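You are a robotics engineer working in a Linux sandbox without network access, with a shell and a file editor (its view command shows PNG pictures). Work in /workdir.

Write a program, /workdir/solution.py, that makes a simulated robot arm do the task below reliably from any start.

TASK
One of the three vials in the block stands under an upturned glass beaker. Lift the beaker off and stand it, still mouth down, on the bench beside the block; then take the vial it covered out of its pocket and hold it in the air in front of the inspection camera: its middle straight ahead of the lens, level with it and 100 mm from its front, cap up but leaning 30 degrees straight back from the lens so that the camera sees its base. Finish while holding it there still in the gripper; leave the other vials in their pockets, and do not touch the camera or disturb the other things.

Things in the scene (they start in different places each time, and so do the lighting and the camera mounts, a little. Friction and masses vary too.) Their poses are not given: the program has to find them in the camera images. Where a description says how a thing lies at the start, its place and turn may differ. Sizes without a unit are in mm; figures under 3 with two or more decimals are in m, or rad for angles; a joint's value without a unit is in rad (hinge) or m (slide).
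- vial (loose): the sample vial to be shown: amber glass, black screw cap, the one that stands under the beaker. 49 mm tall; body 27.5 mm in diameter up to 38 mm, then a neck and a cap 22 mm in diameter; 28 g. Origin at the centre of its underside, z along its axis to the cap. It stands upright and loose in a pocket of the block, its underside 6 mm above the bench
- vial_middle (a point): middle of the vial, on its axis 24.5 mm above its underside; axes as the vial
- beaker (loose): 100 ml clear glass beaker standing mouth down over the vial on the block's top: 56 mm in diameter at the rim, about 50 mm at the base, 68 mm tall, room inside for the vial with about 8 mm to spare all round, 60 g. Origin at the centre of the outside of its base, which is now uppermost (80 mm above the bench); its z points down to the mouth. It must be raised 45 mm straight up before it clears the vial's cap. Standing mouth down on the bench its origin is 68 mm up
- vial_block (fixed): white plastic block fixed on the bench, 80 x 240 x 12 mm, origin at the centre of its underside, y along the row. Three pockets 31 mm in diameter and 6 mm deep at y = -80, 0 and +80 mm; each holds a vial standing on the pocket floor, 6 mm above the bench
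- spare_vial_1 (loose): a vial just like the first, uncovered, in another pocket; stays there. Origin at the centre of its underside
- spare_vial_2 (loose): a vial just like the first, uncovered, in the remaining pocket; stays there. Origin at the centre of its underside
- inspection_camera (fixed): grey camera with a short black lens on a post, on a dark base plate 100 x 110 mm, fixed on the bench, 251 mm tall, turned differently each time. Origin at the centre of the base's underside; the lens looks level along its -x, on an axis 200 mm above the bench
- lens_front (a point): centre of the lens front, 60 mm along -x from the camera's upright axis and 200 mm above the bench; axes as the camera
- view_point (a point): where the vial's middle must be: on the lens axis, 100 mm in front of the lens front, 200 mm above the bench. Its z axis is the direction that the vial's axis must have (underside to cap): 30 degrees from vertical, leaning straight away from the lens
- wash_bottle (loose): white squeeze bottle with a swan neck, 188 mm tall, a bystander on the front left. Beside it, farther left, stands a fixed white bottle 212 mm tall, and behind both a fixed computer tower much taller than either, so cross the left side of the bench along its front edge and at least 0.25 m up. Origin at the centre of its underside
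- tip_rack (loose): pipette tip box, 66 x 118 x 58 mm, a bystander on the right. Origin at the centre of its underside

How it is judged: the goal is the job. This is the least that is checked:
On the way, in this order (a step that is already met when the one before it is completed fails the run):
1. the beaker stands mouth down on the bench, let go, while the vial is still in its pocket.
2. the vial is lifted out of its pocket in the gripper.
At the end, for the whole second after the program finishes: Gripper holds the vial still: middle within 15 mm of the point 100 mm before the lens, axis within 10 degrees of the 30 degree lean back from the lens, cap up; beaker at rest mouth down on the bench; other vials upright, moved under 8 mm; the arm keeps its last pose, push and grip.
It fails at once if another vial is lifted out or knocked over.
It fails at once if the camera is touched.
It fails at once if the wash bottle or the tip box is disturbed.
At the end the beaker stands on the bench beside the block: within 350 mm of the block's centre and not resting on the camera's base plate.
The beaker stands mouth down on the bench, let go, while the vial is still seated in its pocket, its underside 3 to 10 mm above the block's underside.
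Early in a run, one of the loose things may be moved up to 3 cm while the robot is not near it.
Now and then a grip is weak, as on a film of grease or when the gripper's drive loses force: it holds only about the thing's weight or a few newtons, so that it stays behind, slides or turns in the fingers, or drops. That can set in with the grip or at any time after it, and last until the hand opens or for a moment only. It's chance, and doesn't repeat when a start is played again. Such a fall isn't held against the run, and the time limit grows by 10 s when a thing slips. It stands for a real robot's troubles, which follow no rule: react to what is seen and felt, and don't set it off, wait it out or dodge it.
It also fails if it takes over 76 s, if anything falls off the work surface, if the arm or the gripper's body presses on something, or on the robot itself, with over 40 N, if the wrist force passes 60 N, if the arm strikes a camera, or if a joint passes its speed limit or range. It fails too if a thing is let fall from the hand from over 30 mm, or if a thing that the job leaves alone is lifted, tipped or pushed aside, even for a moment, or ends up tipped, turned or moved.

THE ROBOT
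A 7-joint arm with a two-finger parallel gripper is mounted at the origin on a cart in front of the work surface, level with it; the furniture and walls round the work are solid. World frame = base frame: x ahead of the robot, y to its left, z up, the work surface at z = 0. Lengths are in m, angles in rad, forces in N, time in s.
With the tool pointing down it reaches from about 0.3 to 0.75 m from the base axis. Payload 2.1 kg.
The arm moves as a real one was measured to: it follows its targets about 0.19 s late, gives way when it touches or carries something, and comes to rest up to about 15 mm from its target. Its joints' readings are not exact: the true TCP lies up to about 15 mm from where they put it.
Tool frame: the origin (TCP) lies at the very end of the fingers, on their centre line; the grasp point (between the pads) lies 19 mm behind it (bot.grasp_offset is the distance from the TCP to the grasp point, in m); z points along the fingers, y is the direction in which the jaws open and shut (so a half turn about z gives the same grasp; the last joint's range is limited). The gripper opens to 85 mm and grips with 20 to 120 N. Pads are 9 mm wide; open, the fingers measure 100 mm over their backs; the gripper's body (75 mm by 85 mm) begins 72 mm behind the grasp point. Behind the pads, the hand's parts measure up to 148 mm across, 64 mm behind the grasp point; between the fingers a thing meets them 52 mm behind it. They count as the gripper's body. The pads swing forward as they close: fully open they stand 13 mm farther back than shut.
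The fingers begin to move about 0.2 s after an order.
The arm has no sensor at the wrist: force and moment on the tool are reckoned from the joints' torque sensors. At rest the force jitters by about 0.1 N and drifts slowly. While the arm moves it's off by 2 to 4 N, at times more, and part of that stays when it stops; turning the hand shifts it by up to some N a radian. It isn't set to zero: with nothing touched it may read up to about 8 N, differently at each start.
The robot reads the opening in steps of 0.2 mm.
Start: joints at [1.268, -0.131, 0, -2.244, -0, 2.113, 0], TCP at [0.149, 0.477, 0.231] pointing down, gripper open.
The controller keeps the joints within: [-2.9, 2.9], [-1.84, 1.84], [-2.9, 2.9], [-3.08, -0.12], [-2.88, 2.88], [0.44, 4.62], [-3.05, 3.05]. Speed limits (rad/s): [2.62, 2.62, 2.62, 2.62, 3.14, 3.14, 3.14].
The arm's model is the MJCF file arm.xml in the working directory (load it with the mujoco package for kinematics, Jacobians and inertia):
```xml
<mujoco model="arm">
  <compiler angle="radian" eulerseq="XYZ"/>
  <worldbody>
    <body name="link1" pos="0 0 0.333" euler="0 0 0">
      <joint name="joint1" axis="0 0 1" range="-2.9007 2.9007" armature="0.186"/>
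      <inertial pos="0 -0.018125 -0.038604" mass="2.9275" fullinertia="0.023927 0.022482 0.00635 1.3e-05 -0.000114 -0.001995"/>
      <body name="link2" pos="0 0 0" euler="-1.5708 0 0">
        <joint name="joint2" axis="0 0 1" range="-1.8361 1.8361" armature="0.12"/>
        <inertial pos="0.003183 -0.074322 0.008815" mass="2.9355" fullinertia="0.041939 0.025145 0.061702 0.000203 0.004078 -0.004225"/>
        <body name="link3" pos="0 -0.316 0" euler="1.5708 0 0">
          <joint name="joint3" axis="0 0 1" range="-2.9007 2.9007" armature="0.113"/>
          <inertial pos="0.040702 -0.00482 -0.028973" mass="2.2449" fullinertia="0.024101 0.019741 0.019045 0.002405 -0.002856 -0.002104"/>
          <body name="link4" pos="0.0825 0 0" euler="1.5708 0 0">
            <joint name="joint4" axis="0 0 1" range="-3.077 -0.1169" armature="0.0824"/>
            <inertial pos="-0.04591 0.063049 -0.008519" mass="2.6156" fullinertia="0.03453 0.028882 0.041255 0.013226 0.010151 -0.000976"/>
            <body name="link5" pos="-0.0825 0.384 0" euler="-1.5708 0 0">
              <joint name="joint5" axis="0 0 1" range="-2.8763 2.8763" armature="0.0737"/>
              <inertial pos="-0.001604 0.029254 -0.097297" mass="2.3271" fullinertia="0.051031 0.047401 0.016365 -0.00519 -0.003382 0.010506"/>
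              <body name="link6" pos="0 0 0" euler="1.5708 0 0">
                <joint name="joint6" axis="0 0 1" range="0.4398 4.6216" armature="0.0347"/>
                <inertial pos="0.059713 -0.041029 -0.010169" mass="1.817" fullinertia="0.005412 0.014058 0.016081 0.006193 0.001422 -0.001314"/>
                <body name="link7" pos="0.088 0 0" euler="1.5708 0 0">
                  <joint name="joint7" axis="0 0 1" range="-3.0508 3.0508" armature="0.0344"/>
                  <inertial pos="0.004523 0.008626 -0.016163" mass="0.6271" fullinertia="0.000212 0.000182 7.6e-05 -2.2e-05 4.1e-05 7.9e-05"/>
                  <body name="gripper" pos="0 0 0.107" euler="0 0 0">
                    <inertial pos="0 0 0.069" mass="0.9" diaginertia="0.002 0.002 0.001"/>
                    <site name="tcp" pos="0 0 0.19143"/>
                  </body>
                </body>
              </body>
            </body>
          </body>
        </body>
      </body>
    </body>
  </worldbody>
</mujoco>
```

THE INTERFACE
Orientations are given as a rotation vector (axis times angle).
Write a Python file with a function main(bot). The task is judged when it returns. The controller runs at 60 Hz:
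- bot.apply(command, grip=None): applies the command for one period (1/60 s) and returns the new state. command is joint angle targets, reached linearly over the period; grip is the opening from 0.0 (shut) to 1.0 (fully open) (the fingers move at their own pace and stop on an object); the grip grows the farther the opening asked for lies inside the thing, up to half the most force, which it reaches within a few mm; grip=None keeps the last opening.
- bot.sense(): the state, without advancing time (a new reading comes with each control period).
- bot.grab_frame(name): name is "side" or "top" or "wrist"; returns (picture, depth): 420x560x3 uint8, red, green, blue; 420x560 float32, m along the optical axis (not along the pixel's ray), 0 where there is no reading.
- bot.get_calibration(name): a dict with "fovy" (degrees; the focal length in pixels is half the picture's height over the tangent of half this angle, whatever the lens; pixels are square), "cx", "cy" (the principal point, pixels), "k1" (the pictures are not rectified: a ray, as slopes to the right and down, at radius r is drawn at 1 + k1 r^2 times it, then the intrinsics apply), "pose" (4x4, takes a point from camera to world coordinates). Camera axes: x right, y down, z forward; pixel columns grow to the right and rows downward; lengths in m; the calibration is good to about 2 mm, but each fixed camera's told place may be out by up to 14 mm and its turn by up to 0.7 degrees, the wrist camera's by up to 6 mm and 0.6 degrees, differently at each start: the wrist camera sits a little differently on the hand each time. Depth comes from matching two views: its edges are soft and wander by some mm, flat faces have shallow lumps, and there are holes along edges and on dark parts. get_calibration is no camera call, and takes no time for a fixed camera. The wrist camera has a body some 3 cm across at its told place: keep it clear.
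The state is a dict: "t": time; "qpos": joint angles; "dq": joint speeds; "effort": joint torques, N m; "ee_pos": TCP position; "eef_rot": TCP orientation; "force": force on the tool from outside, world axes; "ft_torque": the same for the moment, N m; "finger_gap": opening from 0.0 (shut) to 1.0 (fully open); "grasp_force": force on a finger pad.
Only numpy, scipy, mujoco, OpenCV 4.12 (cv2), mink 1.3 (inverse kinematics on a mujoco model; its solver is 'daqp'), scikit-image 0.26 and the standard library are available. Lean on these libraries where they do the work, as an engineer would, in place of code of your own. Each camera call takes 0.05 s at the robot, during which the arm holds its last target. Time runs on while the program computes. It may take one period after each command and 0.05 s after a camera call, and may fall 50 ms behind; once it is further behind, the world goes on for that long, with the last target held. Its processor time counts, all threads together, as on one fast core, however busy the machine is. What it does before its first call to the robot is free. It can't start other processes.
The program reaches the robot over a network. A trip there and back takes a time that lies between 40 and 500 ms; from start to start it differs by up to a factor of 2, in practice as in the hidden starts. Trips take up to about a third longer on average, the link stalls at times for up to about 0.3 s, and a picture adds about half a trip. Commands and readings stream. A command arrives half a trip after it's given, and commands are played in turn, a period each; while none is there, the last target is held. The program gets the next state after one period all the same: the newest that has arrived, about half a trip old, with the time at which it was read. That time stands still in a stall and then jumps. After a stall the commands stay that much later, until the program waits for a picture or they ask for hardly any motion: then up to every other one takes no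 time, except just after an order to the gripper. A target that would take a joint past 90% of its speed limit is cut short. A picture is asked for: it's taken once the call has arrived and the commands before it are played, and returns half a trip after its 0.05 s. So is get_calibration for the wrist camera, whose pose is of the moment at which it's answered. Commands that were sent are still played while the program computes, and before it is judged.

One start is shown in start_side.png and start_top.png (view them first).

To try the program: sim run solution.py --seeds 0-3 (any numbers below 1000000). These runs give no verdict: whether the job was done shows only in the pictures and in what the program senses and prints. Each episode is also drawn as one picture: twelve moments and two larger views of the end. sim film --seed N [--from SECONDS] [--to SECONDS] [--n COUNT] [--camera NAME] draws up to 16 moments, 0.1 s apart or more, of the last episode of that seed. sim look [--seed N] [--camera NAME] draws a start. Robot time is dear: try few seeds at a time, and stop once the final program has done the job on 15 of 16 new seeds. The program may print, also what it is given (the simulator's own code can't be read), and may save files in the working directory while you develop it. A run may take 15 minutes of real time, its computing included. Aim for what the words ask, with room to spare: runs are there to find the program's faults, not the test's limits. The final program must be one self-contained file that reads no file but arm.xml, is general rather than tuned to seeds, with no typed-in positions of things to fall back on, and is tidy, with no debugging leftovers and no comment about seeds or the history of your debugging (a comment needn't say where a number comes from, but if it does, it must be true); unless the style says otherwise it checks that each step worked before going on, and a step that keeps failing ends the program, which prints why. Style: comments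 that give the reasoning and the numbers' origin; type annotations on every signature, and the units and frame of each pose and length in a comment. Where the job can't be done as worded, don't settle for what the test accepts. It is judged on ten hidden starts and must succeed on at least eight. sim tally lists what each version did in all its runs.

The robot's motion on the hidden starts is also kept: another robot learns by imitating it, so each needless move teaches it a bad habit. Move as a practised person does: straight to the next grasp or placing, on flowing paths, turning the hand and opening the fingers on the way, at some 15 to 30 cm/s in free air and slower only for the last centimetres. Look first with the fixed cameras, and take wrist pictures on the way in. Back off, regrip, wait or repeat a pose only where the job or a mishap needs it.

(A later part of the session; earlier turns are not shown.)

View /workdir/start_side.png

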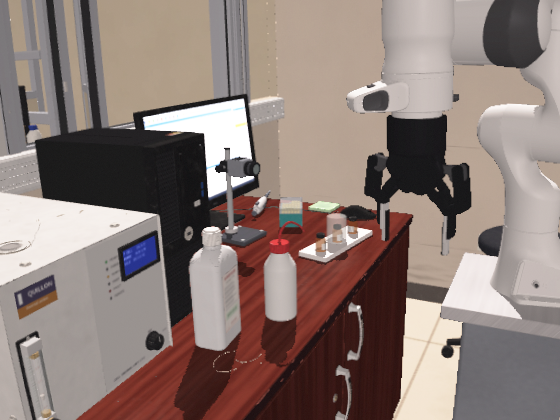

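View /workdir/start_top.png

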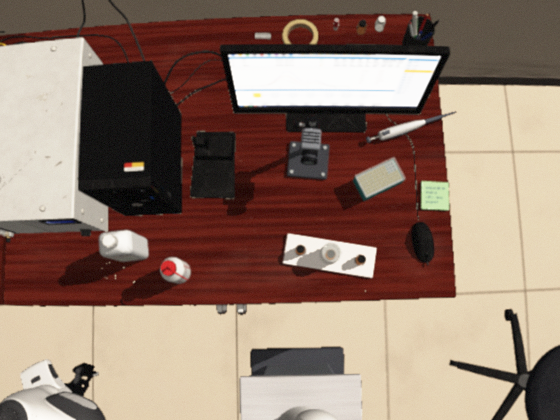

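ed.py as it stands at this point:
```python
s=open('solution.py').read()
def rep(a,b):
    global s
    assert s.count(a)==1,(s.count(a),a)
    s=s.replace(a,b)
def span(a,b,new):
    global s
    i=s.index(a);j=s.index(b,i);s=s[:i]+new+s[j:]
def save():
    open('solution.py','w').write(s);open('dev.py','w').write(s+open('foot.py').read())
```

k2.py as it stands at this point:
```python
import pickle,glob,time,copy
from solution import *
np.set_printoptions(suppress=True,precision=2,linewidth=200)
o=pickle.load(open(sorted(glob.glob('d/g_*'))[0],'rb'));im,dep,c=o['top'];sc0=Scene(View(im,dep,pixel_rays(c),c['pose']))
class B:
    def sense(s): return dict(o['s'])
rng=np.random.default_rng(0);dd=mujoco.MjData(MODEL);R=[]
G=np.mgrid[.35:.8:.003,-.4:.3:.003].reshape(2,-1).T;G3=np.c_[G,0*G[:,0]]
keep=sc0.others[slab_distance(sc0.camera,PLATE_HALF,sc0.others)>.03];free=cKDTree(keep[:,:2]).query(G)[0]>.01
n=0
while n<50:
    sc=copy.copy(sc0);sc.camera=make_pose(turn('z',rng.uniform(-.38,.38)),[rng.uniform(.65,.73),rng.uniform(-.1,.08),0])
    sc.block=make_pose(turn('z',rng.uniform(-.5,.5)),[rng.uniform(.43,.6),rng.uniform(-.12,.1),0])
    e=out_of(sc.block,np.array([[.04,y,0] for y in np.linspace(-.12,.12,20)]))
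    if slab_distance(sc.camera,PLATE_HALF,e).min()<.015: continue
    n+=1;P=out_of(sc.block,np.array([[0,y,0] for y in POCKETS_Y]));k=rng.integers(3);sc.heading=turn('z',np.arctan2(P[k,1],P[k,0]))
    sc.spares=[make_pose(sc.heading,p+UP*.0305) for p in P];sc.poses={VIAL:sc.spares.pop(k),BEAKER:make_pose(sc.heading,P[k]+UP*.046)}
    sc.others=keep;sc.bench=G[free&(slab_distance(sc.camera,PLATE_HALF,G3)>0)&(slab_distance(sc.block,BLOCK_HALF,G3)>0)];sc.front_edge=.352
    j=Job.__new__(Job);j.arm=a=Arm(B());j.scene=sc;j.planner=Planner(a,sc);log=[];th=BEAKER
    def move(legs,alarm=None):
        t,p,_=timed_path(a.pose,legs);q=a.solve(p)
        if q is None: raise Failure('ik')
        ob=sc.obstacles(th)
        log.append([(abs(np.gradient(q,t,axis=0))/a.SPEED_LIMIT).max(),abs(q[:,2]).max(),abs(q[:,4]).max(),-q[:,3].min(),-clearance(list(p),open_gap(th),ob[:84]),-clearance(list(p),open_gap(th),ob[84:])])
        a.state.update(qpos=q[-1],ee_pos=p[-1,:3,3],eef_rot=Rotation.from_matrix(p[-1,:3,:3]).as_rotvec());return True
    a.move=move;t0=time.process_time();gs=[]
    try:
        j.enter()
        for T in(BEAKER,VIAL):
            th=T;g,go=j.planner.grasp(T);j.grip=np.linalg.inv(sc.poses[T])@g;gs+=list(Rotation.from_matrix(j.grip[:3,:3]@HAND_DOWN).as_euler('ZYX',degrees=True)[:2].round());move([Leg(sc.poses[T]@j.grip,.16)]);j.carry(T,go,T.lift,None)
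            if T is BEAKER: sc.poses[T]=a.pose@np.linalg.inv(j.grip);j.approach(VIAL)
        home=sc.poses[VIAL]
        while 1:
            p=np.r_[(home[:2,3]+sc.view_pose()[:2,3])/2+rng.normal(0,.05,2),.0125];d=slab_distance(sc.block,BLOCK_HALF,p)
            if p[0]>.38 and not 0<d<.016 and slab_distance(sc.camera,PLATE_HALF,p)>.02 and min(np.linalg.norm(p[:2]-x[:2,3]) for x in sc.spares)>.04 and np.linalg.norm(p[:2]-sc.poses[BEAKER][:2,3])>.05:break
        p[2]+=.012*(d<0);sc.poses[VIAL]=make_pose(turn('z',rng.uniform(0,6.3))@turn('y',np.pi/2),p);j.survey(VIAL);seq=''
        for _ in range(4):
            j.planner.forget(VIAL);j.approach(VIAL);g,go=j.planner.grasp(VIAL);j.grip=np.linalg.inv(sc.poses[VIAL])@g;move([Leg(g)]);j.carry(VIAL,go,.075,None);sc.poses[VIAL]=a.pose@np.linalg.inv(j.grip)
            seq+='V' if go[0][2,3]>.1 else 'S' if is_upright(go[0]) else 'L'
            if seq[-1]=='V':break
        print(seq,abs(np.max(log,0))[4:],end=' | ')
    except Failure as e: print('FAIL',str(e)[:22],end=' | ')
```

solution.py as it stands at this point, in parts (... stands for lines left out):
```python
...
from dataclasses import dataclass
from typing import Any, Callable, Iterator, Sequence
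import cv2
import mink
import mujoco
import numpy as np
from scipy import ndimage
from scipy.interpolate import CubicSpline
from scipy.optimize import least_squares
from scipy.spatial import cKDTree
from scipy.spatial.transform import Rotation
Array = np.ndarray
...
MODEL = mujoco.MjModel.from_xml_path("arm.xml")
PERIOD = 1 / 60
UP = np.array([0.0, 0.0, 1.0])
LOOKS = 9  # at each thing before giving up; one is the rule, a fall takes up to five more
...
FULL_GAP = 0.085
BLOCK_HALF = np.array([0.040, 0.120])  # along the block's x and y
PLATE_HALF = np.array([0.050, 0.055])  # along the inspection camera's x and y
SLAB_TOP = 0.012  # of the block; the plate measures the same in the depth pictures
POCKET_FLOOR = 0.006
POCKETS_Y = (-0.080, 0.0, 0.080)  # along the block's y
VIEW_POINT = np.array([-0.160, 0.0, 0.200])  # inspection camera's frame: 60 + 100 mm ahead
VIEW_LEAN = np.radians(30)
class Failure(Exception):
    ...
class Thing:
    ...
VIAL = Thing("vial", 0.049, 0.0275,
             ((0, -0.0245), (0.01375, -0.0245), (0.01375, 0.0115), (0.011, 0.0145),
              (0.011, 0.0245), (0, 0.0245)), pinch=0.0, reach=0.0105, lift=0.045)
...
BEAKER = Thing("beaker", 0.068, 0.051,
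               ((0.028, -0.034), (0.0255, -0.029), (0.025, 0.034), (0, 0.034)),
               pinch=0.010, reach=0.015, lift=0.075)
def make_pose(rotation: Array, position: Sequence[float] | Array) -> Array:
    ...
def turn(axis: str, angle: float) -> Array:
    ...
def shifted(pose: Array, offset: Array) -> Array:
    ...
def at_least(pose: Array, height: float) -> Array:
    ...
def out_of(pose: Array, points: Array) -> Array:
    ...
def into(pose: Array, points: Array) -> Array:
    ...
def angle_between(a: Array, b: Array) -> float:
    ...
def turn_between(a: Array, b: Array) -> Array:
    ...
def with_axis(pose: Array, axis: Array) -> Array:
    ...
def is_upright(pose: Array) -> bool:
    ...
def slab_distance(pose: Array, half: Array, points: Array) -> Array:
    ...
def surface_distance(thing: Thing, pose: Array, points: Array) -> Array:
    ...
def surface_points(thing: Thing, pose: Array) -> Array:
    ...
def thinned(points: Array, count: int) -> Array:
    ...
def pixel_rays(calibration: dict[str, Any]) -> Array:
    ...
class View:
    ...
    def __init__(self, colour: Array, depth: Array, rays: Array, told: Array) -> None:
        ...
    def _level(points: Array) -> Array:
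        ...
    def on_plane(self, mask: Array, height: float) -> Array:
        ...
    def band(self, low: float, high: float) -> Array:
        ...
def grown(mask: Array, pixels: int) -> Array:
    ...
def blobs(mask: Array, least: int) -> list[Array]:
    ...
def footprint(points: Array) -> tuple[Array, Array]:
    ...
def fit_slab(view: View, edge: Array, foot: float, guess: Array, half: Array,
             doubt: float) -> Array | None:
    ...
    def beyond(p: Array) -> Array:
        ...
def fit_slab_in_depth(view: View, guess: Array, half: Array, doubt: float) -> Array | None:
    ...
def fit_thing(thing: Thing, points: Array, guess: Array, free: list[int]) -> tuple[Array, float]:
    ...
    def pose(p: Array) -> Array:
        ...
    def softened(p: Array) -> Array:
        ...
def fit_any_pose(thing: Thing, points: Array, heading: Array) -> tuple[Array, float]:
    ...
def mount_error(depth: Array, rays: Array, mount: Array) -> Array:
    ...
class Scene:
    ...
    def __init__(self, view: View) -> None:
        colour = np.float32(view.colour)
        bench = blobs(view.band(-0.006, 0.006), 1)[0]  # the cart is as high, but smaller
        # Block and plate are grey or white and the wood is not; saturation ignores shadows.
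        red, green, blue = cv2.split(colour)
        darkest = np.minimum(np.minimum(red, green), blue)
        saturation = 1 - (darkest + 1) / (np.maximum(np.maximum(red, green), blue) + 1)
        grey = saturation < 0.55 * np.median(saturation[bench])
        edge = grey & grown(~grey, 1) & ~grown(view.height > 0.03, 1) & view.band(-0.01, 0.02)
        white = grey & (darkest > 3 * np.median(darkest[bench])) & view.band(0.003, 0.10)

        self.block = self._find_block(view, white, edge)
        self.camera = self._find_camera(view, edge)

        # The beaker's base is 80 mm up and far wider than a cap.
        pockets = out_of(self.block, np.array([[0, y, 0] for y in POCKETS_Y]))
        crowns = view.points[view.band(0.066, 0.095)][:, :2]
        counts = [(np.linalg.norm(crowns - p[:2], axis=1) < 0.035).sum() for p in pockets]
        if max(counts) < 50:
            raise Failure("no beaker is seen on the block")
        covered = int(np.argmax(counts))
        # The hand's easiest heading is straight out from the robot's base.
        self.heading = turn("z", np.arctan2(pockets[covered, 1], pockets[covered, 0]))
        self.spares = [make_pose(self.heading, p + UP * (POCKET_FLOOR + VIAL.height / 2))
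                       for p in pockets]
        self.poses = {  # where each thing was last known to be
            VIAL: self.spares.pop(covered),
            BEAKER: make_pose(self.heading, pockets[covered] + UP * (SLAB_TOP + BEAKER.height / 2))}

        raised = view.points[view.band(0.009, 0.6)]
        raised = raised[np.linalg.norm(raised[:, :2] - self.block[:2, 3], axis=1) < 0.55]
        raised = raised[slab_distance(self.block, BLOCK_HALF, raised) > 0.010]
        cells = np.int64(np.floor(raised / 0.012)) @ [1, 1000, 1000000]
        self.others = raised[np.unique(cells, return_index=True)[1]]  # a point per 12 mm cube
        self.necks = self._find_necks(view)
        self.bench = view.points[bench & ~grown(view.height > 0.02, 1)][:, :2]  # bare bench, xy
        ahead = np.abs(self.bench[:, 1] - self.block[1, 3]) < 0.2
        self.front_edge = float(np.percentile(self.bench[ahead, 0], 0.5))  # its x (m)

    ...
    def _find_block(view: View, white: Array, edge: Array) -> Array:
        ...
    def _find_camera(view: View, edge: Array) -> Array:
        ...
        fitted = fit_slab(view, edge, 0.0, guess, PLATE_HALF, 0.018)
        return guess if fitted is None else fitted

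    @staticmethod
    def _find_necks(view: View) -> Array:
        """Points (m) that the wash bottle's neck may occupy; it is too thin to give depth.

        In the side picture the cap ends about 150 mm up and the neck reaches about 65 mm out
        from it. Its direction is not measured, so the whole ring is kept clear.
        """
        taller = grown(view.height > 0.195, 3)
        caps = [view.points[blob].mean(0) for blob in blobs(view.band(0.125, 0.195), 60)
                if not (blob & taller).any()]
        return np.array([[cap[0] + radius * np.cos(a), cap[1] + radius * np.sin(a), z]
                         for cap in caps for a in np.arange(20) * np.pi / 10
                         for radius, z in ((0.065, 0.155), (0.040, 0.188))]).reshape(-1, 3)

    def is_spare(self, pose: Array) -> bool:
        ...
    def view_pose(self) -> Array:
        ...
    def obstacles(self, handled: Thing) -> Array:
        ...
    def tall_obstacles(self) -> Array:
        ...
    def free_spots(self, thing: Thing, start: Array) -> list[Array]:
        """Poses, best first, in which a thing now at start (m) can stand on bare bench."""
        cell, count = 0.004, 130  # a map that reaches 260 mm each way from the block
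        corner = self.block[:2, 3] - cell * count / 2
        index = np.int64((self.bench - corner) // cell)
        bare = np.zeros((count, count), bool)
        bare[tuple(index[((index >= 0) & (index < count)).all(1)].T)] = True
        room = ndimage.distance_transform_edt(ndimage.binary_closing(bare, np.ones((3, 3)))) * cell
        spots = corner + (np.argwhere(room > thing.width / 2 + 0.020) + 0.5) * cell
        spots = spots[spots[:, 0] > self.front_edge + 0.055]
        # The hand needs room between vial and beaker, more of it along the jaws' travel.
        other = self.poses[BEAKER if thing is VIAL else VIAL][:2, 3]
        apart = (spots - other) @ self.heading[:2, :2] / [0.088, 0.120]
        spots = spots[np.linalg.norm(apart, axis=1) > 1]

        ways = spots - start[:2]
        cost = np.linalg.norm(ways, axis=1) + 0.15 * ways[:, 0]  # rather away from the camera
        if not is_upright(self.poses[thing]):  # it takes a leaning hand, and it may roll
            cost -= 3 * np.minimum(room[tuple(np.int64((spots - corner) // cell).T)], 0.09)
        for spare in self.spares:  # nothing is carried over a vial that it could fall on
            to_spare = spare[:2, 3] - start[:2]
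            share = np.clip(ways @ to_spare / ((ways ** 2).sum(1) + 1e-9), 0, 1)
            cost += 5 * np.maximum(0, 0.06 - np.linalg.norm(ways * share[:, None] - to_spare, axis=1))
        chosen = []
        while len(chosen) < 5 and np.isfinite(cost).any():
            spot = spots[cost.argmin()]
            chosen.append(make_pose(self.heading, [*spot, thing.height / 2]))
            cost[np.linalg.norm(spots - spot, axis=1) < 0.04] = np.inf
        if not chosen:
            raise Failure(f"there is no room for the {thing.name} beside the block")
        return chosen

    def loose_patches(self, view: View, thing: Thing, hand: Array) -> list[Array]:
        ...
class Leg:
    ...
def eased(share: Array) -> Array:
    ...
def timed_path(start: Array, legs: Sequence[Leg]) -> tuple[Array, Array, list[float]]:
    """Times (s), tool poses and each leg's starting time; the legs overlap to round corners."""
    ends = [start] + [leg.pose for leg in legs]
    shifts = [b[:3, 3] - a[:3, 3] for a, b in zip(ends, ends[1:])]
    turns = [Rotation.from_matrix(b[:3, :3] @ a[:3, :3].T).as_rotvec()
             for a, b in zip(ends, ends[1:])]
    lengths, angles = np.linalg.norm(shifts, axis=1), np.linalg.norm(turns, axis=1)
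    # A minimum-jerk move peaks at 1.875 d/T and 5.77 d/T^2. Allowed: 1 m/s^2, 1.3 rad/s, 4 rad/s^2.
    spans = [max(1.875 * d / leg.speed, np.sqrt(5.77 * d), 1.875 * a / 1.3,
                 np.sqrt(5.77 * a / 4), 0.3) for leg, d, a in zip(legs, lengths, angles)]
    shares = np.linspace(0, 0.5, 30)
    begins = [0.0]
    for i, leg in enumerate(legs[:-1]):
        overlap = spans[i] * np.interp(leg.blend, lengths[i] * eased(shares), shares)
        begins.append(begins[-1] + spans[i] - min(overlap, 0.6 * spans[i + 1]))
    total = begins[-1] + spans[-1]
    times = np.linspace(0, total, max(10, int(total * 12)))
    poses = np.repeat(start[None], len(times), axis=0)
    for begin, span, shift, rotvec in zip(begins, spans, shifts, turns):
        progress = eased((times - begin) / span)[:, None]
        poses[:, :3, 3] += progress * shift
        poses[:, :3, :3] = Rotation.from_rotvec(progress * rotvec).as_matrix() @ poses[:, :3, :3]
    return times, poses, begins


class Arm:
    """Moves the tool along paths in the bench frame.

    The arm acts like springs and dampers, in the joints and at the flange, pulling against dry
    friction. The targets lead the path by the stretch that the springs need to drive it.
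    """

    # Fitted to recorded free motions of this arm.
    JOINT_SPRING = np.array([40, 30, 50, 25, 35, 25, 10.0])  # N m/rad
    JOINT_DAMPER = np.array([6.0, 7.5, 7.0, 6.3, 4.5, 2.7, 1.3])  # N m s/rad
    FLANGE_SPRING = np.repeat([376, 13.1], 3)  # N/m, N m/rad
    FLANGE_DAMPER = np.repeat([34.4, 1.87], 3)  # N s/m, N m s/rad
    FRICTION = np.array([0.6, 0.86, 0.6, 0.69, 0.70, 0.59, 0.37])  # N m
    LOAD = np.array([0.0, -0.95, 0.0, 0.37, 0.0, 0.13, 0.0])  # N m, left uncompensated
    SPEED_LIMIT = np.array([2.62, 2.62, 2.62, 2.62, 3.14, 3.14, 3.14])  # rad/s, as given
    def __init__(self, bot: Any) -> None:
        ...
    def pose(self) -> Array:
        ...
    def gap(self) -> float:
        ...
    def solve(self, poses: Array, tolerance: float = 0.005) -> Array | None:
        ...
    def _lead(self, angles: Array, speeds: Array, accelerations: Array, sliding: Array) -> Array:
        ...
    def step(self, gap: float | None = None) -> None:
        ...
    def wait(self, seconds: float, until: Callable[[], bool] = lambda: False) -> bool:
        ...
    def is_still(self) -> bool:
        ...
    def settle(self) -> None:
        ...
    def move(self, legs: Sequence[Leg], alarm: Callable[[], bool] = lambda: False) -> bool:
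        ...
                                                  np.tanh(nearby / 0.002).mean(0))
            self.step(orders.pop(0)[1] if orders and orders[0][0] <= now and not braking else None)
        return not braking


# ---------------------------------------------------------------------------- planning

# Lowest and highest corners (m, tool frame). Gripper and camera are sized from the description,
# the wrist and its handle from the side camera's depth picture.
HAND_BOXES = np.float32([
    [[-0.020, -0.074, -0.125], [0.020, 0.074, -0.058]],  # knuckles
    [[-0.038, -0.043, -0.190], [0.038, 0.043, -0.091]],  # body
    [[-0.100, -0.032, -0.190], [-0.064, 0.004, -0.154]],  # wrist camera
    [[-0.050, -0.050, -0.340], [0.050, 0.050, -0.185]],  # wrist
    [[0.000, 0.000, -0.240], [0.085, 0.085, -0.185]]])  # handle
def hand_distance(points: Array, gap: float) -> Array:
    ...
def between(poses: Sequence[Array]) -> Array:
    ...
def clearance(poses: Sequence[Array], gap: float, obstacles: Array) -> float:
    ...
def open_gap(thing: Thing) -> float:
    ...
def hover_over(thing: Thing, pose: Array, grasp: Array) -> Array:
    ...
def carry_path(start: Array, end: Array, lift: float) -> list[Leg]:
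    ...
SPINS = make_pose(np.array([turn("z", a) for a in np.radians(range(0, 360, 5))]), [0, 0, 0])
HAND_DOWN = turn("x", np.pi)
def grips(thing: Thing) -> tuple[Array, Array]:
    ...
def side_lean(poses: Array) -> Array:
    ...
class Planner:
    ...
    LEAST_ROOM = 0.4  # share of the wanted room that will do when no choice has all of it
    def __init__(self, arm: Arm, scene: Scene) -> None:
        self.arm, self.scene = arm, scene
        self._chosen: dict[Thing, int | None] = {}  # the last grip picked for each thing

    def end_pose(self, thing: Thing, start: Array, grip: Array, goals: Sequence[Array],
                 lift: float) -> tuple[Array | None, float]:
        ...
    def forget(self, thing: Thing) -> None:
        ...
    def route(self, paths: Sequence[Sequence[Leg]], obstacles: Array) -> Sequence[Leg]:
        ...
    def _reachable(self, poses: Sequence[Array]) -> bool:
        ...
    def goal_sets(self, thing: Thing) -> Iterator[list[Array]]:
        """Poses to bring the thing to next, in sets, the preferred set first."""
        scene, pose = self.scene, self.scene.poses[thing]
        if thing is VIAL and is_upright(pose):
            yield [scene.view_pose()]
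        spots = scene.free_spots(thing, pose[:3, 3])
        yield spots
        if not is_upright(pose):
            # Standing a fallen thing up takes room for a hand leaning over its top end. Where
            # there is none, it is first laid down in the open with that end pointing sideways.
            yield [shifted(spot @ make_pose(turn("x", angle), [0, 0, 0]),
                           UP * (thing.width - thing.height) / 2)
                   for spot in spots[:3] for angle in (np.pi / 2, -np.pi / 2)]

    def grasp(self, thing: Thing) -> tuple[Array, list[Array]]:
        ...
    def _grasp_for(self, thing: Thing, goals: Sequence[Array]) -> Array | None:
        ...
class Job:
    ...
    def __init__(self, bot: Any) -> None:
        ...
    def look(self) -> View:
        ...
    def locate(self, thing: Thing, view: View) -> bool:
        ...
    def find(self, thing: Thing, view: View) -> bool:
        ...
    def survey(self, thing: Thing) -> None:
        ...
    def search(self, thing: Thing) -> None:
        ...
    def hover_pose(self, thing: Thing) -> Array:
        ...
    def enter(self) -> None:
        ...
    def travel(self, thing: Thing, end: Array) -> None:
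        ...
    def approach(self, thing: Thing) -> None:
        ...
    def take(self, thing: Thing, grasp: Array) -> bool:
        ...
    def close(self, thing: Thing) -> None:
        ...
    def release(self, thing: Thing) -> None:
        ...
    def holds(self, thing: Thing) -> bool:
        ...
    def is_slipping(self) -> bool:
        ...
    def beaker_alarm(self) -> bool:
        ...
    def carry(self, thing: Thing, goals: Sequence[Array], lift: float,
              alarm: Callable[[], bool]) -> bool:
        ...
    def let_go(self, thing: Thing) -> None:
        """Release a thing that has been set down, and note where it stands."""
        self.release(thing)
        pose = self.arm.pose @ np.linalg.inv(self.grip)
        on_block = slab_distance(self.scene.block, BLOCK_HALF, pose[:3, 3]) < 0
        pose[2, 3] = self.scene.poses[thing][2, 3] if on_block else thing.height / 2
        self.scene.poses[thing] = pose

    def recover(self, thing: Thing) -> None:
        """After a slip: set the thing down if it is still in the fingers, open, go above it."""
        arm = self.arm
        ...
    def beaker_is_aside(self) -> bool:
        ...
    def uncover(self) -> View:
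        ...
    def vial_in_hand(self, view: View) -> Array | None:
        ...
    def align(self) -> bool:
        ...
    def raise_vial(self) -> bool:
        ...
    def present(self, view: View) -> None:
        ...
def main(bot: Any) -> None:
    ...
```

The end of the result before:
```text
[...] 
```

```bash
cd /workdir; python - <<'E'
s=open('k2.py').read().replace("n<50","n<22")
s=s.replace("    except Failure as e: print('FAIL',str(e)[:22],end=' | ')",'''        if seq=='LLLL':raise Failure('L')
    except Failure as e:
        po=sc.poses[VIAL];print('\\nFAIL',seq,str(e)[:12],into(sc.camera,po[:3,3]),po[:2,2],round(float(slab_distance(sc.block,BLOCK_HALF,po[:3,3])),3))
        ch,ti=grips(VIAL);gr=po@ch;gr[:,2,3]=np.maximum(gr[:,2,3],.014);ob=sc.obstacles(VIAL);gs=list(j.planner.goal_sets(VIAL))
        for i in np.nonzero((gr[:,2,2]<-.65)&(abs(gr[:,2,1])<.2))[0]: print(f"{np.degrees(ti[i]):.0f}:{clearance([hover_over(VIAL,po,gr[i]),gr[i]],.05,ob):.1f}/"+'/'.join(f"{j.planner.end_pose(VIAL,gr[i],ch[i],g,.045)[1]:.1f}" for g in gs+[[sc.view_pose()]]),end='  ')
''')
open('k3.py','w').write(s)
E
OPENBLAS_NUM_THREADS=1 python k3.py
```

```text

FAIL  the vial can [-0.08  0.05  0.01] [ 0.92 -0.38] 0.038
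45:0.0/0.0/0.0/0.0  60:0.0/0.0/0.0/0.0  90:0.0/0.0/0.0/0.0  135:0.0/0.0/0.0/0.0  -45:0.0/0.0/0.0/0.0  -60:0.0/0.0/0.0/0.0  -90:0.0/0.0/0.0/0.0  -135:0.0/0.0/0.0/0.0  LLLL [0.47 0.45] | 
FAIL LLLL L [-0.09  0.1   0.01] [-0.21 -0.98] 0.092
45:0.0/0.3/0.7/0.0  60:0.0/0.2/0.3/0.0  90:0.6/0.0/0.0/0.0  135:0.4/0.0/0.0/0.0  -45:0.0/0.0/0.0/0.0  -60:0.0/0.0/0.0/0.0  -90:0.6/0.0/0.6/0.0  -135:0.4/0.0/0.4/0.0  LLLL [1.01 0.63] | 
FAIL LLLL L [-0.14  0.08  0.01] [ 0.2  -0.98] 0.039
45:0.0/0.0/0.0/0.0  60:0.0/0.0/0.0/0.0  90:0.9/0.0/0.6/0.0  135:0.0/0.0/0.0/0.0  -45:0.0/0.0/0.0/0.0  -60:0.0/0.0/0.0/0.0  -90:0.9/0.0/0.6/0.0  -135:0.0/0.0/0.0/0.0  
FAIL  the vial can [-0.11  0.04  0.01] [-0.53  0.85] 0.091
45:0.0/0.0/0.0/0.0  60:0.0/0.0/0.0/0.0  90:0.0/0.0/0.0/0.0  135:0.0/0.0/0.0/0.0  -45:0.0/0.0/0.0/0.0  -60:0.0/0.0/0.0/0.0  -90:0.0/0.0/0.0/0.0  -135:0.0/0.0/0.0/0.0  LSV [1.07 1.  ] | LLLL [0.71 1.39] | 
FAIL LLLL L [-0.1   0.03  0.01] [0.01 1.  ] 0.045
45:1.3/0.0/0.0/0.0  60:0.6/0.0/0.0/0.0  90:0.0/0.0/0.0/0.0  135:0.0/0.0/0.0/0.0  -45:1.3/0.2/1.3/1.0  -60:0.6/0.0/0.9/0.6  -90:0.0/0.0/0.0/0.0  -135:0.0/0.0/0.2/0.0  LSV [1.17 1.02] | 
FAIL  the vial can [-0.09  0.03  0.01] [ 0.24 -0.97] 0.078
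45:0.0/0.0/0.0/0.0  60:0.0/0.0/0.0/0.0  90:0.0/0.0/0.0/0.0  135:0.0/0.0/0.0/0.0  -45:0.0/0.0/0.0/0.0  -60:0.0/0.0/0.0/0.0  -90:0.0/0.0/0.0/0.0  -135:0.0/0.0/0.0/0.0  
FAIL  the vial can [-0.14  0.02  0.01] [ 0.67 -0.75] 0.075
45:0.0/0.0/0.0/0.0  60:0.0/0.0/0.0/0.0  90:0.5/0.0/0.3/0.0  135:0.0/0.0/0.0/0.0  -45:0.0/0.0/0.0/0.0  -60:0.0/0.0/0.0/0.0  -90:0.5/0.0/0.3/0.0  -135:0.0/0.0/0.0/0.0  
FAIL  the vial can [-0.15 -0.05  0.02] [0.97 0.25] -0.001
45:0.0/0.0/0.0/0.0  60:0.0/0.0/0.0/0.0  90:0.4/0.0/0.0/0.0  135:0.0/0.0/0.0/0.0  -45:0.0/0.0/0.0/0.0  -60:0.0/0.0/0.0/0.0  -90:0.1/0.0/0.0/0.0  -135:0.0/0.0/0.0/0.0  SV [1.12 0.6 ] | 
FAIL  the vial can [-0.16  0.1   0.01] [-0.94 -0.33] 0.049
45:0.0/0.0/0.0/0.0  60:0.0/0.0/0.0/0.0  90:0.1/0.0/0.1/0.0  135:0.2/0.0/0.0/0.0  -45:0.0/0.0/0.0/0.0  -60:0.0/0.0/0.0/0.0  -90:0.1/0.0/0.1/0.0  -135:0.2/0.0/0.0/0.0  
FAIL  the vial can [-0.16 -0.05  0.02] [0.88 0.48] -0.024
45:0.0/0.0/0.0/0.0  60:0.0/0.0/0.0/0.0  90:0.4/0.0/0.4/0.0  135:0.0/0.0/0.0/0.0  -45:0.0/0.0/0.0/0.0  -60:0.0/0.0/0.0/0.0  -90:0.0/0.0/0.0/0.0  -135:0.0/0.0/0.0/0.0  SV [1.04 1.16] | 
FAIL  ik [-0.25  0.04  0.01] [0.01 1.  ] 0.037
45:0.0/0.0/0.0/0.0  60:0.5/0.4/0.6/0.6  90:0.9/0.0/0.0/0.0  135:0.0/0.0/0.0/0.0  -45:0.0/0.0/0.0/0.0  -60:0.5/0.6/0.6/0.6  -90:0.9/0.0/0.9/0.0  -135:0.0/0.0/0.0/0.0  
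FAIL  the vial can [-0.12  0.07  0.01] [-0.99 -0.16] 0.046
45:0.0/0.0/0.0/0.0  60:0.0/0.0/0.0/0.0  90:0.4/0.0/0.1/0.0  135:0.1/0.0/0.0/0.0  -45:0.0/0.0/0.0/0.0  -60:0.0/0.0/0.0/0.0  -90:0.0/0.0/0.0/0.0  -135:0.1/0.0/0.0/0.0  
FAIL  the vial can [-0.14 -0.    0.01] [-0.88 -0.48] 0.018
45:0.0/0.0/0.0/0.0  60:0.2/0.0/0.2/0.2  90:0.2/0.0/0.0/0.0  135:0.0/0.0/0.0/0.0  -45:0.0/0.0/0.0/0.0  -60:0.2/0.0/0.2/0.2  -90:0.0/0.0/0.0/0.0  -135:0.0/0.0/0.0/0.0  
FAIL  the vial can [-0.2   0.04  0.02] [ 0.11 -0.99] -0.006
45:0.0/0.0/0.0/0.0  60:0.0/0.0/0.0/0.0  90:0.0/0.0/0.0/0.0  135:0.0/0.0/0.0/0.0  -45:0.0/0.0/0.0/0.0  -60:0.0/0.0/0.0/0.0  -90:0.0/0.0/0.0/0.0  -135:0.0/0.0/0.0/0.0  LLLL [0.78 1.21] | 
FAIL LLLL L [-0.12  0.1   0.01] [ 0.29 -0.96] 0.082
45:0.0/0.0/0.0/0.0  60:0.0/0.0/0.0/0.0  90:1.3/0.0/1.3/0.0  135:0.0/0.0/0.0/0.0  -45:0.0/0.0/0.0/0.0  -60:0.0/0.0/0.0/0.0  -90:1.0/0.0/1.0/0.0  -135:1.2/0.0/0.9/0.0  LSV [1.19 0.45] | 
FAIL  the vial can [-0.09  0.01  0.01] [-0.96 -0.27] 0.1
45:0.0/0.0/0.0/0.0  60:0.0/0.0/0.0/0.0  90:0.0/0.0/0.0/0.0  135:0.0/0.0/0.0/0.0  -45:0.0/0.0/0.0/0.0  -60:0.0/0.0/0.0/0.0  -90:0.0/0.0/0.0/0.0  -135:0.0/0.0/0.0/0.0  
FAIL  the vial can [-0.22 -0.01  0.02] [ 0.03 -1.  ] -0.013
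45:0.0/0.0/0.0/0.0  60:0.0/0.0/0.0/0.0  90:0.0/0.0/0.0/0.0  135:0.0/0.0/0.0/0.0  -45:0.0/0.0/0.0/0.0  -60:0.0/0.0/0.0/0.0  -90:0.0/0.0/0.0/0.0  -135:0.0/0.0/0.0/0.0
```

```bash
cd /workdir; cat > e8.py <<'E'
from ed import *
rep("cell).T)], 0.09)\n","""cell).T)], 0.09)
            cost -= 2 * np.minimum(np.linalg.norm(spots - self.camera[:2, 3], axis=1), 0.19)
""")
rep("        if not is_upright(pose):\n            # Standing","        if not is_upright(pose) and thing not in self.laid_down:\n            # Standing")
rep("  # the last grip picked for each thing\n","  # the last grip picked for each thing\n        self.laid_down: set[Thing] = set()  # doing so a second time would gain nothing\n")
rep("        self.scene.poses[thing] = pose\n\n    def recover","        self.scene.poses[thing] = pose\n        if not is_upright(pose):\n            self.planner.laid_down.add(thing)\n\n    def recover")
save()
E
python e8.py; OPENBLAS_NUM_THREADS=1 python k2.py | tr '|' '\n' | cut -c1-9 | sed 's/\[.*//' | sort | uniq -c; wc solution.py; sed -n '/^class Planner/,$p' solution.py
```

```text
      1  
      6  FAIL ik 
     20  FAIL the
      9  LLLL 
      7  LSV 
      7  SV 
      1 FAIL the 
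 1220  8081 63069 solution.py
class Planner:
    """Chooses the grasps and end poses that turn the hand least and keep it clear."""

    LEAST_ROOM = 0.4  # share of the wanted room that will do when no choice has all of it

    def __init__(self, arm: Arm, scene: Scene) -> None:
        self.arm, self.scene = arm, scene
        self._chosen: dict[Thing, int | None] = {}  # the last grip picked for each thing
        self.laid_down: set[Thing] = set()  # doing so a second time would gain nothing

    def end_pose(self, thing: Thing, start: Array, grip: Array, goals: Sequence[Array],
                 lift: float) -> tuple[Array | None, float]:
        """Tool pose that brings the held thing from start to one of its goals, and the clearance.

        grip is the tool's pose in the thing frame and lift (m) the first rise. The thing is
        round, so it may arrive with any spin.
        """
        obstacles = self.scene.obstacles(thing)
        ends = (np.array(goals)[:, None] @ SPINS @ grip).reshape(-1, 4, 4)
        cost = turn_between(start, ends) + 0.3 * np.repeat(np.arange(len(goals)), len(SPINS))
        cost += 5 * side_lean(ends)
        order: list[int] = []
        for i in np.argsort(cost):  # from above only, and no two within 25 degrees of spin
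            if len(order) < 12 and ends[i, 2, 2] < -0.4 and all(abs(i - j) > 5 for j in order):
                order.append(i)
        best, most = None, 0.0
        for end in ends[order]:
            poses = [start] + [leg.pose for leg in carry_path(start, end, lift)]
            room = clearance(poses, open_gap(thing), obstacles)
            if room > most and self._reachable(poses):
                best, most = end, room
                if room >= 1:
                    break
        return best, most

    def forget(self, thing: Thing) -> None:
        """Choose the next grip afresh, because the thing has been moved."""
        self._chosen[thing] = None

    def route(self, paths: Sequence[Sequence[Leg]], obstacles: Array) -> Sequence[Leg]:
        """The first of some paths to one pose that keeps the empty hand clear, or else the best."""
        start, gap = self.arm.pose, self.arm.gap
        # No path can have more room than there is at its ends.
        enough = min(1.0, *(0.9 * clearance([pose], gap, obstacles)
                            for pose in (start, paths[0][-1].pose)))
        rooms = []
        for path in paths:
            rooms.append(clearance(timed_path(start, path)[1], gap, obstacles))
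            if rooms[-1] >= enough:
                break
        return paths[int(np.argmax(rooms))]

    def _reachable(self, poses: Sequence[Array]) -> bool:
        """Whether the arm can pass through the tool poses from where it is."""
        return self.arm.solve(between([self.arm.pose, *poses])[::-4][::-1], 0.002) is not None

    def goal_sets(self, thing: Thing) -> Iterator[list[Array]]:
        """Poses to bring the thing to next, in sets, the preferred set first."""
        scene, pose = self.scene, self.scene.poses[thing]
        if thing is VIAL and is_upright(pose):
            yield [scene.view_pose()]
        spots = scene.free_spots(thing, pose[:3, 3])
        yield spots
        if not is_upright(pose) and thing not in self.laid_down:
            # Standing a fallen thing up takes room for a hand leaning over its top end. Where
            # there is none, it is first laid down in the open with that end pointing sideways.
            yield [shifted(spot @ make_pose(turn("x", angle), [0, 0, 0]),
                           UP * (thing.width - thing.height) / 2)
                   for spot in spots[:3] for angle in (np.pi / 2, -np.pi / 2)]

    def grasp(self, thing: Thing) -> tuple[Array, list[Array]]:
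        """Tool pose in which to take the thing, and the goals that it can then be brought to."""
        for goals in self.goal_sets(thing):
            grasp = self._grasp_for(thing, goals) if goals else None
            if grasp is not None:
                return grasp, goals
        raise Failure(f"the {thing.name} cannot be taken without touching something")

    def _grasp_for(self, thing: Thing, goals: Sequence[Array]) -> Array | None:
        """The best tool pose in which to take the thing to one of the goals, if any is clear."""
        pose, obstacles = self.scene.poses[thing], self.scene.obstacles(thing)
        choices, tilts = grips(thing)
        grasps = pose @ choices
        # The fingertips stay off the bench, and off the block if the thing lies against it.
        by_block = slab_distance(self.scene.block, BLOCK_HALF, pose[:3, 3]) < 0.04
        grasps[:, 2, 3] = np.maximum(grasps[:, 2, 3], SLAB_TOP + 0.002 if by_block else 0.008)
        easy = make_pose(self.scene.heading @ HAND_DOWN, [0, 0, 0])
        cost = turn_between(easy, grasps) + 1.6 * np.abs(tilts) + 2 * side_lean(grasps)
        cost += 4 * np.abs(grasps[:, 2, 1])
        # The hand comes from above, its jaws about level so that neither finger meets the bench.
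        usable = (grasps[:, 2, 2] < -0.65) & (np.abs(grasps[:, 2, 1]) < 0.2)
        usable &= ((goals[0] @ SPINS)[:, 2, :3] @ choices[:, :3, 2].T).min(0) < -0.45  # and ends so
        order = [i for i in np.argsort(cost) if usable[i]]
        # A new picture shifts the thing by a few mm, which is no reason to turn the hand again.
        last = self._chosen.get(thing)
        order.sort(key=lambda i: i != last)
        best, most = None, self.LEAST_ROOM
        for i in order[:60]:
            room = clearance([hover_over(thing, pose, grasps[i]), grasps[i]], open_gap(thing), obstacles)
            if room > most:
                room = min(room, self.end_pose(thing, grasps[i], choices[i], goals, thing.lift)[1])
            if room > most:
                best, most = i, room
                if room >= (0.75 if i == last else 1):
                    break
        self._chosen[thing] = best
        return None if best is None else grasps[best]


# -------------------------------------------------------------------------------- job

class Job:
    """The steps of the task, each checked and repeated only if it did not work."""

    def __init__(self, bot: Any) -> None:
        self.bot, self.arm = bot, Arm(bot)
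        top, wrist = bot.get_calibration("top"), bot.get_calibration("wrist")
        self.top_pose, self.top_rays, self.wrist_rays = top["pose"], pixel_rays(top), pixel_rays(wrist)
        self.mount = np.linalg.inv(self.arm.pose) @ wrist["pose"]  # wrist camera, tool frame
        self.mount_checked = False
        self.doubt = 0.045  # how far (m) the top camera and the arm may disagree
        asked = bot.sense()["t"]
        picture = bot.grab_frame("top")
        self.arm.trip = float(np.clip((bot.sense()["t"] - asked - 0.05) / 1.5, 0.05, 0.6))
        self.scene = Scene(View(*picture, self.top_rays, self.top_pose))
        self.planner = Planner(self.arm, self.scene)
        self.grip = np.eye(4)  # the tool's pose in the held thing's frame
        self.held_gap = 0.0  # the opening (m) on the held thing

    def look(self) -> View:
        """Take a wrist picture and correct the arm's frame by the bench and the block in it."""
        arm = self.arm
        for _ in range(5):  # the picture waits for the commands, but not for the joints
            arm.step()
        for _ in range(3):
            colour, depth = self.bot.grab_frame("wrist")
            arm.state = self.bot.sense()
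            if arm.is_still():
                break
        if not self.mount_checked:  # the fingers are still fully open in the first picture
            self.mount = shifted(self.mount, -mount_error(depth, self.wrist_rays, self.mount))
            self.mount_checked = True
        view = View(colour, depth, self.wrist_rays, arm.pose @ self.mount)
        arm.frame = view.levelling @ arm.frame
        block = fit_slab_in_depth(view, self.scene.block, BLOCK_HALF, self.doubt)
        if block is not None:
            self.doubt = 0.015  # from now on only the arm's error can change
            offset = self.scene.block[:3, 3] - block[:3, 3]
            arm.frame, view.pose = shifted(arm.frame, offset), shifted(view.pose, offset)
            view.points += np.float32(offset)
        return view

    def locate(self, thing: Thing, view: View) -> bool:
        """Update a loose thing's pose from a wrist picture; False if it is not seen there."""
        scene = self.scene
        last = scene.poses[thing]
        for patch in scene.loose_patches(view, thing, self.arm.pose)[:3]:
            if footprint(patch)[1][0] < 0.7 * thing.width:  # a vial is not taken for the beaker
                continue
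            # If it stands about where it was, a part of its wall is enough to go by.
            pose, share = fit_thing(thing, patch, make_pose(scene.heading, last[:3, 3]), [0, 1])
            if share < 0.8 or not is_upright(last) or np.linalg.norm((pose - last)[:3, 3]) > 0.012:
                pose, share = fit_any_pose(thing, patch, scene.heading)
            if share > 0.6 and not (thing is VIAL and scene.is_spare(pose)):
                scene.poses[thing] = pose
                return True
        return False

    def find(self, thing: Thing, view: View) -> bool:
        """As locate, but a thing that has fallen aside, perhaps half hidden, gets a closer look."""
        if not self.locate(thing, view):
            return False
        pose = self.scene.poses[thing]
        if is_upright(pose) or np.linalg.norm((pose - self.arm.pose)[:2, 3]) < 0.05:
            return True
        self.survey(thing)
        return self.locate(thing, self.look())

    def survey(self, thing: Thing) -> None:
        """Go as nearly above a fallen thing as is clear, the hand pointing down."""
        scene = self.scene
        above = make_pose(scene.heading @ HAND_DOWN, [*scene.poses[thing][:2, 3], 0.12])
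        stops = [shifted(above, -back * scene.heading[:, 0]) for back in (0, 0.03, 0.06, 0.09, 0.12)]
        self.travel(thing, max(stops, key=lambda stop: min(
            1.0, clearance([stop], FULL_GAP, scene.tall_obstacles()))))

    def search(self, thing: Thing) -> None:
        """Find with the top camera a thing that the wrist camera has lost, and go above it."""
        arm, scene = self.arm, self.scene
        # Just off the bench's front edge, the arm hides little of it.
        self.travel(thing, make_pose(HAND_DOWN, [scene.front_edge - 0.06, scene.camera[1, 3], 0.25]))
        view = View(*self.bot.grab_frame("top"), self.top_rays, self.top_pose)
        arm.state = self.bot.sense()
        patches = scene.loose_patches(view, thing, arm.pose)
        if not patches:
            raise Failure(f"the {thing.name} is nowhere to be seen")
        scene.poses[thing] = make_pose(scene.heading, [*patches[0][:, :2].mean(0), thing.height / 2])
        self.survey(thing)

    def hover_pose(self, thing: Thing) -> Array:
        """Tool pose from which to measure the thing and go straight down to it."""
        return hover_over(thing, self.scene.poses[thing], self.planner.grasp(thing)[0])

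    def enter(self) -> None:
        """Go from the start to above the beaker, passing the bottles high and outside the bench."""
        # Until the first wrist picture the map may be some 20 mm further out, so the hand stops
        # a little short if the lens or the bottle is near.
        obstacles = self.scene.tall_obstacles() + [0, 0, 0, 0.020]
        above = self.hover_pose(BEAKER)
        stops = [shifted(above, np.array([x, y, 0])) for x, y in
                 ((0, 0), (-0.02, 0), (0, -0.02), (-0.015, -0.015), (-0.015, 0.015))]
        hover = max(stops, key=lambda stop: min(1.0, clearance([stop], FULL_GAP, obstacles)))
        gates = [make_pose(hover[:3, :3], [self.scene.front_edge, hover[1, 3] + left, 0.28])
                 for left in (0.05, 0.0, -0.05, -0.10)]
        paths = [[Leg(gate, blend=0.13), Leg(hover)] for gate in gates]
        self.arm.move(self.planner.route(paths, obstacles))

    def travel(self, thing: Thing, end: Array) -> None:
        """Rise clear of beaker and vials, then go to a tool pose, opening for a thing on the way."""
        start = self.arm.pose
        rise = [Leg(at_least(start, 0.095), 0.25, blend=0.018)] if start[2, 3] < 0.085 else []
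        last = Leg(end, gap=open_gap(thing))
        # If the straight way is too near the lens or the bottle, it bows towards the robot.
        middle = at_least(make_pose(end[:3, :3], (start + end)[:3, 3] / 2), 0.12)
        bows = [[]] + [[Leg(shifted(middle, -back * self.scene.heading[:, 0]), blend=0.05)]
                       for back in (0.05, 0.10)]
        self.arm.move(self.planner.route([rise + bow + [last] for bow in bows],
                                         self.scene.tall_obstacles()))

    def approach(self, thing: Thing) -> None:
        """Go with an empty hand to above a thing."""
        self.travel(thing, self.hover_pose(thing))

    def take(self, thing: Thing, grasp: Array) -> bool:
        """Go down to a tool pose and close on the thing.

        False if it has to be measured again first; the open hand is then above it.
        """
        arm, pose = self.arm, self.scene.poses[thing]
        if np.linalg.norm((grasp - arm.pose)[:2, 3]) > 0.07 or turn_between(grasp, arm.pose) > 0.2:
            self.approach(thing)
            return False
        # The sideways correction is made early in the descent, while still above the thing.
        arm.move([Leg(at_least(grasp, arm.pose[2, 3]), blend=1.0, gap=open_gap(thing)),
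                  Leg(grasp, 0.16)])
        self.planner.forget(thing)
        for _ in range(2):  # a weak grip is renewed on the spot; a miss needs a new picture
            self.close(thing)
            if not self.holds(thing):
                break
            if not self.is_slipping():
                # Closing centres the thing between the pads and lays it along them.
                held = np.linalg.inv(arm.pose) @ pose
                held[1, 3] = 0.0
                self.grip = np.linalg.inv(with_axis(held, held[:3, 2] * [1, 0, 1]))
                return True
            print(f"weak grip on the {thing.name}")
            self.release(thing)
        self.release(thing)
        self.approach(thing)
        return False

    def close(self, thing: Thing) -> None:
        """Close 15 mm inside the thing, which gives the full 60 N, and wait for most of that."""
        arm = self.arm
        arm.step(thing.width - 0.015)
        arm.wait(0.7 + arm.trip, lambda: arm.state["grasp_force"] > 45)
        self.held_gap = arm.gap

    def release(self, thing: Thing) -> None:
        """Open until the pads are clear of the thing."""
        arm = self.arm
        arm.step(open_gap(thing))
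        if not arm.wait(2.0, lambda: arm.gap > thing.width + 0.006):
            raise Failure("the gripper does not open")

    def holds(self, thing: Thing) -> bool:
        """Whether the opening fits the thing. Under full force it reads up to 4 mm short."""
        return -0.011 < self.arm.gap - thing.width < 0.006

    def is_slipping(self) -> bool:
        """Whether the fingers have closed further or lost over a third of their 60 N."""
        return self.arm.gap < self.held_gap - 0.003 or self.arm.state["grasp_force"] < 38

    def beaker_alarm(self) -> bool:
        """Whether to stop carrying the beaker.

        A weak grip stops the lift. After that it is safer to finish the short way than to
        halt with the rim above the vial.
        """
        return self.is_slipping() if self.arm.legs_begun <= 1 else not self.holds(BEAKER)

    def carry(self, thing: Thing, goals: Sequence[Array], lift: float,
              alarm: Callable[[], bool]) -> bool:
        """Bring the held thing to a goal after a rise (m); False if the alarm stops it."""
        start = self.arm.pose
        end, room = self.planner.end_pose(thing, start, self.grip, goals, lift)
        if end is None or room < Planner.LEAST_ROOM / 2:
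            raise Failure(f"there is no clear way for the {thing.name}")
        return self.arm.move(carry_path(start, end, lift), alarm)

    def let_go(self, thing: Thing) -> None:
        """Release a thing that has been set down, and note where it stands."""
        self.release(thing)
        pose = self.arm.pose @ np.linalg.inv(self.grip)
        on_block = slab_distance(self.scene.block, BLOCK_HALF, pose[:3, 3]) < 0
        pose[2, 3] = self.scene.poses[thing][2, 3] if on_block else thing.height / 2
        self.scene.poses[thing] = pose
        if not is_upright(pose):
            self.planner.laid_down.add(thing)

    def recover(self, thing: Thing) -> None:
        """After a slip: set the thing down if it is still in the fingers, open, go above it."""
        arm = self.arm
        print(f"the {thing.name} slipped")
        arm.wait(1.0, arm.is_still)
        if self.holds(thing):
            taken_at = self.scene.poses[thing] @ self.grip
            if np.linalg.norm((taken_at - arm.pose)[:2, 3]) < 0.012 and arm.pose[2, 3] < 0.13:
                arm.move([Leg(at_least(taken_at, arm.pose[2, 3]), blend=1.0), Leg(taken_at, 0.12)],
                         lambda: not self.holds(thing))
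            elif arm.pose[2, 3] > 0.04:
                self.carry(thing, self.scene.free_spots(thing, arm.pose[:3, 3]), 0.0,
                           lambda: not self.holds(thing))
        if self.holds(thing):
            self.let_go(thing)
        else:
            self.release(thing)
        self.approach(thing)

    def beaker_is_aside(self) -> bool:
        """Whether the beaker was last seen mouth down on the bench, off the block."""
        pose = self.scene.poses[BEAKER]
        return bool(pose[2, 2] > 0.99 and abs(pose[2, 3] - BEAKER.height / 2) < 0.004
                    and slab_distance(self.scene.block, BLOCK_HALF, pose[:3, 3]) > 0.02)

    def uncover(self) -> View:
        """Stand the beaker beside the block; returns the picture that confirms it."""
        self.enter()
        for _ in range(LOOKS):
            view = self.look()
            # A beaker that was set down may be out of the picture; bare bench there means it is gone.
            bare = view.points[view.band(-0.004, 0.004)][:, :2] - self.scene.poses[BEAKER][:2, 3]
            gone = (np.abs(bare).max(1) < 0.012).sum() > 50
            if not self.find(BEAKER, view) and (gone or not self.beaker_is_aside()):
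                self.search(BEAKER)
                continue
            if self.beaker_is_aside():
                return view
            grasp, goals = self.planner.grasp(BEAKER)
            if not self.take(BEAKER, grasp):
                continue
            if self.carry(BEAKER, goals, BEAKER.lift, self.beaker_alarm):
                self.let_go(BEAKER)
                self.approach(VIAL)
            else:
                self.recover(BEAKER)
        raise Failure("the beaker could not be stood beside the block")

    def vial_in_hand(self, view: View) -> Array | None:
        """The held vial's pose in the tool frame, from what shows between the pads."""
        points = into(self.arm.pose, view.points[view.height > 0.12])
        points = points[(np.abs(points - [0, 0, -0.005]) < [0.035, 0.010, 0.05]).all(1)]
        if len(points) < 150:
            return None
        expected = np.linalg.inv(self.grip)
        axis = expected[:3, 2]
        guess = make_pose(np.column_stack([np.cross([0, 1, 0], axis), [0, 1, 0], axis]), expected[:3, 3])
        # It may have slid along its axis. The pads fix its y and its turn about x.
        fits = [fit_thing(VIAL, points, shifted(guess, -slide * axis), [0, 2, 4])
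                for slide in (0.0, 0.012, 0.024)]
        pose, share = max(fits, key=lambda fit: fit[1])
        return pose if share > 0.5 else None

    def align(self) -> bool:
        """Measure the vial against the inspection camera and correct it; False if it slips."""
        arm, scene = self.arm, self.scene
        for _ in range(4):
            view = self.look()
            held = self.vial_in_hand(view)
            if held is None or self.is_slipping():
                return False
            camera = fit_slab_in_depth(view, scene.camera, PLATE_HALF, 0.018)
            if camera is not None:
                scene.camera = camera
            self.grip = np.linalg.inv(held)
            vial, goal = arm.pose @ held, scene.view_pose()
            miss, skew = np.linalg.norm((goal - vial)[:3, 3]), angle_between(vial[:3, 2], goal[:3, 2])
            print(f"vial {miss * 1000:.1f} mm and {np.degrees(skew):.1f} degrees from its place")
            if miss < 0.007 and skew < np.radians(4):  # under half of what is allowed
                return True
            end = make_pose(with_axis(vial, goal[:3, 2])[:3, :3], goal[:3, 3]) @ self.grip
            if not arm.move([Leg(end, 0.10)], self.is_slipping):
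                return False
        raise Failure("the vial does not come to rest in front of the lens")

    def raise_vial(self) -> bool:
        """Carry the held vial to the lens, going on after a brief slip; False if the grip stays bad."""
        for lift in (VIAL.lift, 0.0):
            if self.carry(VIAL, [self.scene.view_pose()], lift, self.is_slipping) and self.align():
                return True
            self.arm.settle()
            self.held_gap = self.arm.gap
            if self.is_slipping() or not self.holds(VIAL):
                break
        return False

    def present(self, view: View) -> None:
        """Take the vial, seen in a fresh wrist picture, and hold it in front of the lens."""
        for attempt in range(LOOKS):
            if not self.find(VIAL, self.look() if attempt else view):
                self.search(VIAL)
                continue
            grasp, goals = self.planner.grasp(VIAL)
            if not self.take(VIAL, grasp):
                continue
            if goals[0][2, 3] > VIAL.height:
                if self.raise_vial():
                    return
            elif self.carry(VIAL, goals, BEAKER.lift, lambda: not self.holds(VIAL)):
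                self.let_go(VIAL)  # a fallen vial is put right first, and then taken as usual
                self.approach(VIAL)
                continue
            self.recover(VIAL)
        raise Failure("the vial could not be brought in front of the lens")


def main(bot: Any) -> None:
    """Do the job, or say why it had to stop."""
    try:
        job = Job(bot)
        job.present(job.uncover())
    except Failure as reason:
        print(f"Stopped: {reason}")
```

```bash
cd /workdir; cat > e9.py <<'E'
from ed import *
rep("""        arm.wait(0.7 + arm.trip, lambda: arm.state["grasp_force"] > 45)
""","""        arm.wait(2.0, lambda: arm.gap < thing.width + 0.004)
        arm.wait(0.3, lambda: arm.state["grasp_force"] > 45)
""")
rep("# Fitted to recorded free motions","# Estimated from recorded free motions")
rep("Gripper and camera are sized from the description,\n# the wrist and its handle from the side camera's depth picture.","Sizes are from the description where it gives\n# them, and otherwise estimated from the depth pictures.")
rep("cap ends about 150 mm up","cap ends about 155 mm up")
rep("passing the bottles high and outside the bench","passing the bottles high and well in front")
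rep("        self.poses = {  #","        self.poses = {  #")
save()
E
python e9.py; sim run solution.py --seeds 100-107
```

```text
seed 100: ran (15.23 s, 0.28 s of it while the program computed)
  peaks (forces smoothed over 0.04 s; joint_speed as a share of its limit): {'wrist_N': 10.26, 'joint_speed': 0.39}
  printed:
    vial 6.0 mm and 1.4 degrees from its place
seed 101: ran (16.58 s, 0.33 s of it while the program computed)
  peaks (forces smoothed over 0.04 s; joint_speed as a share of its limit): {'wrist_N': 8.57, 'joint_speed': 0.44}
  printed:
    vial 8.2 mm and 0.9 degrees from its place
    vial 2.6 mm and 0.4 degrees from its place
seed 102: ran (15.12 s, 0.2 s of it while the program computed)
  peaks (forces smoothed over 0.04 s; joint_speed as a share of its limit): {'wrist_N': 9.67, 'joint_speed': 0.38}
  printed:
    vial 4.0 mm and 1.3 degrees from its place
seed 103: ran (15.02 s, 0.21 s of it while the program computed)
  peaks (forces smoothed over 0.04 s; joint_speed as a share of its limit): {'wrist_N': 9.69, 'joint_speed': 0.44}
  printed:
    vial 3.6 mm and 0.3 degrees from its place
seed 104: ran (14.43 s, 0.16 s of it while the program computed)
  peaks (forces smoothed over 0.04 s; joint_speed as a share of its limit): {'wrist_N': 8.48, 'joint_speed': 0.43}
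  printed:
    vial 6.3 mm and 0.9 degrees from its place
seed 105: ran (14.85 s, 0.27 s of it while the program computed)
  peaks (forces smoothed over 0.04 s; joint_speed as a share of its limit): {'wrist_N': 9.46, 'joint_speed': 0.44}
  printed:
    vial 3.7 mm and 0.5 degrees from its place
seed 106: ran (16.49 s, 0.36 s of it while the program computed)
  peaks (forces smoothed over 0.04 s; joint_speed as a share of its limit): {'wrist_N': 8.33, 'joint_speed': 0.7}
  printed:
    vial 4.4 mm and 1.4 degrees from its place
seed 107: ran (15.74 s, 0.46 s of it while the program computed)
  peaks (forces smoothed over 0.04 s; joint_speed as a share of its limit): {'wrist_N': 8.31, 'joint_speed': 0.42}
  printed:
    vial 2.3 mm and 0.5 degrees from its place
seed 100 drawn, picture: /workdir/pics/film_40_100.png
seed 101 drawn, picture: /workdir/pics/film_40_101.png
seed 102 drawn, picture: /workdir/pics/film_40_102.png
seed 103 drawn, picture: /workdir/pics/film_40_103.png
seed 104 drawn, picture: /workdir/pics/film_40_104.png
seed 105 drawn, picture: /workdir/pics/film_40_105.png
seed 106 drawn, picture: /workdir/pics/film_40_106.png
seed 107 drawn, picture: /workdir/pics/film_40_107.png
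8 run
```

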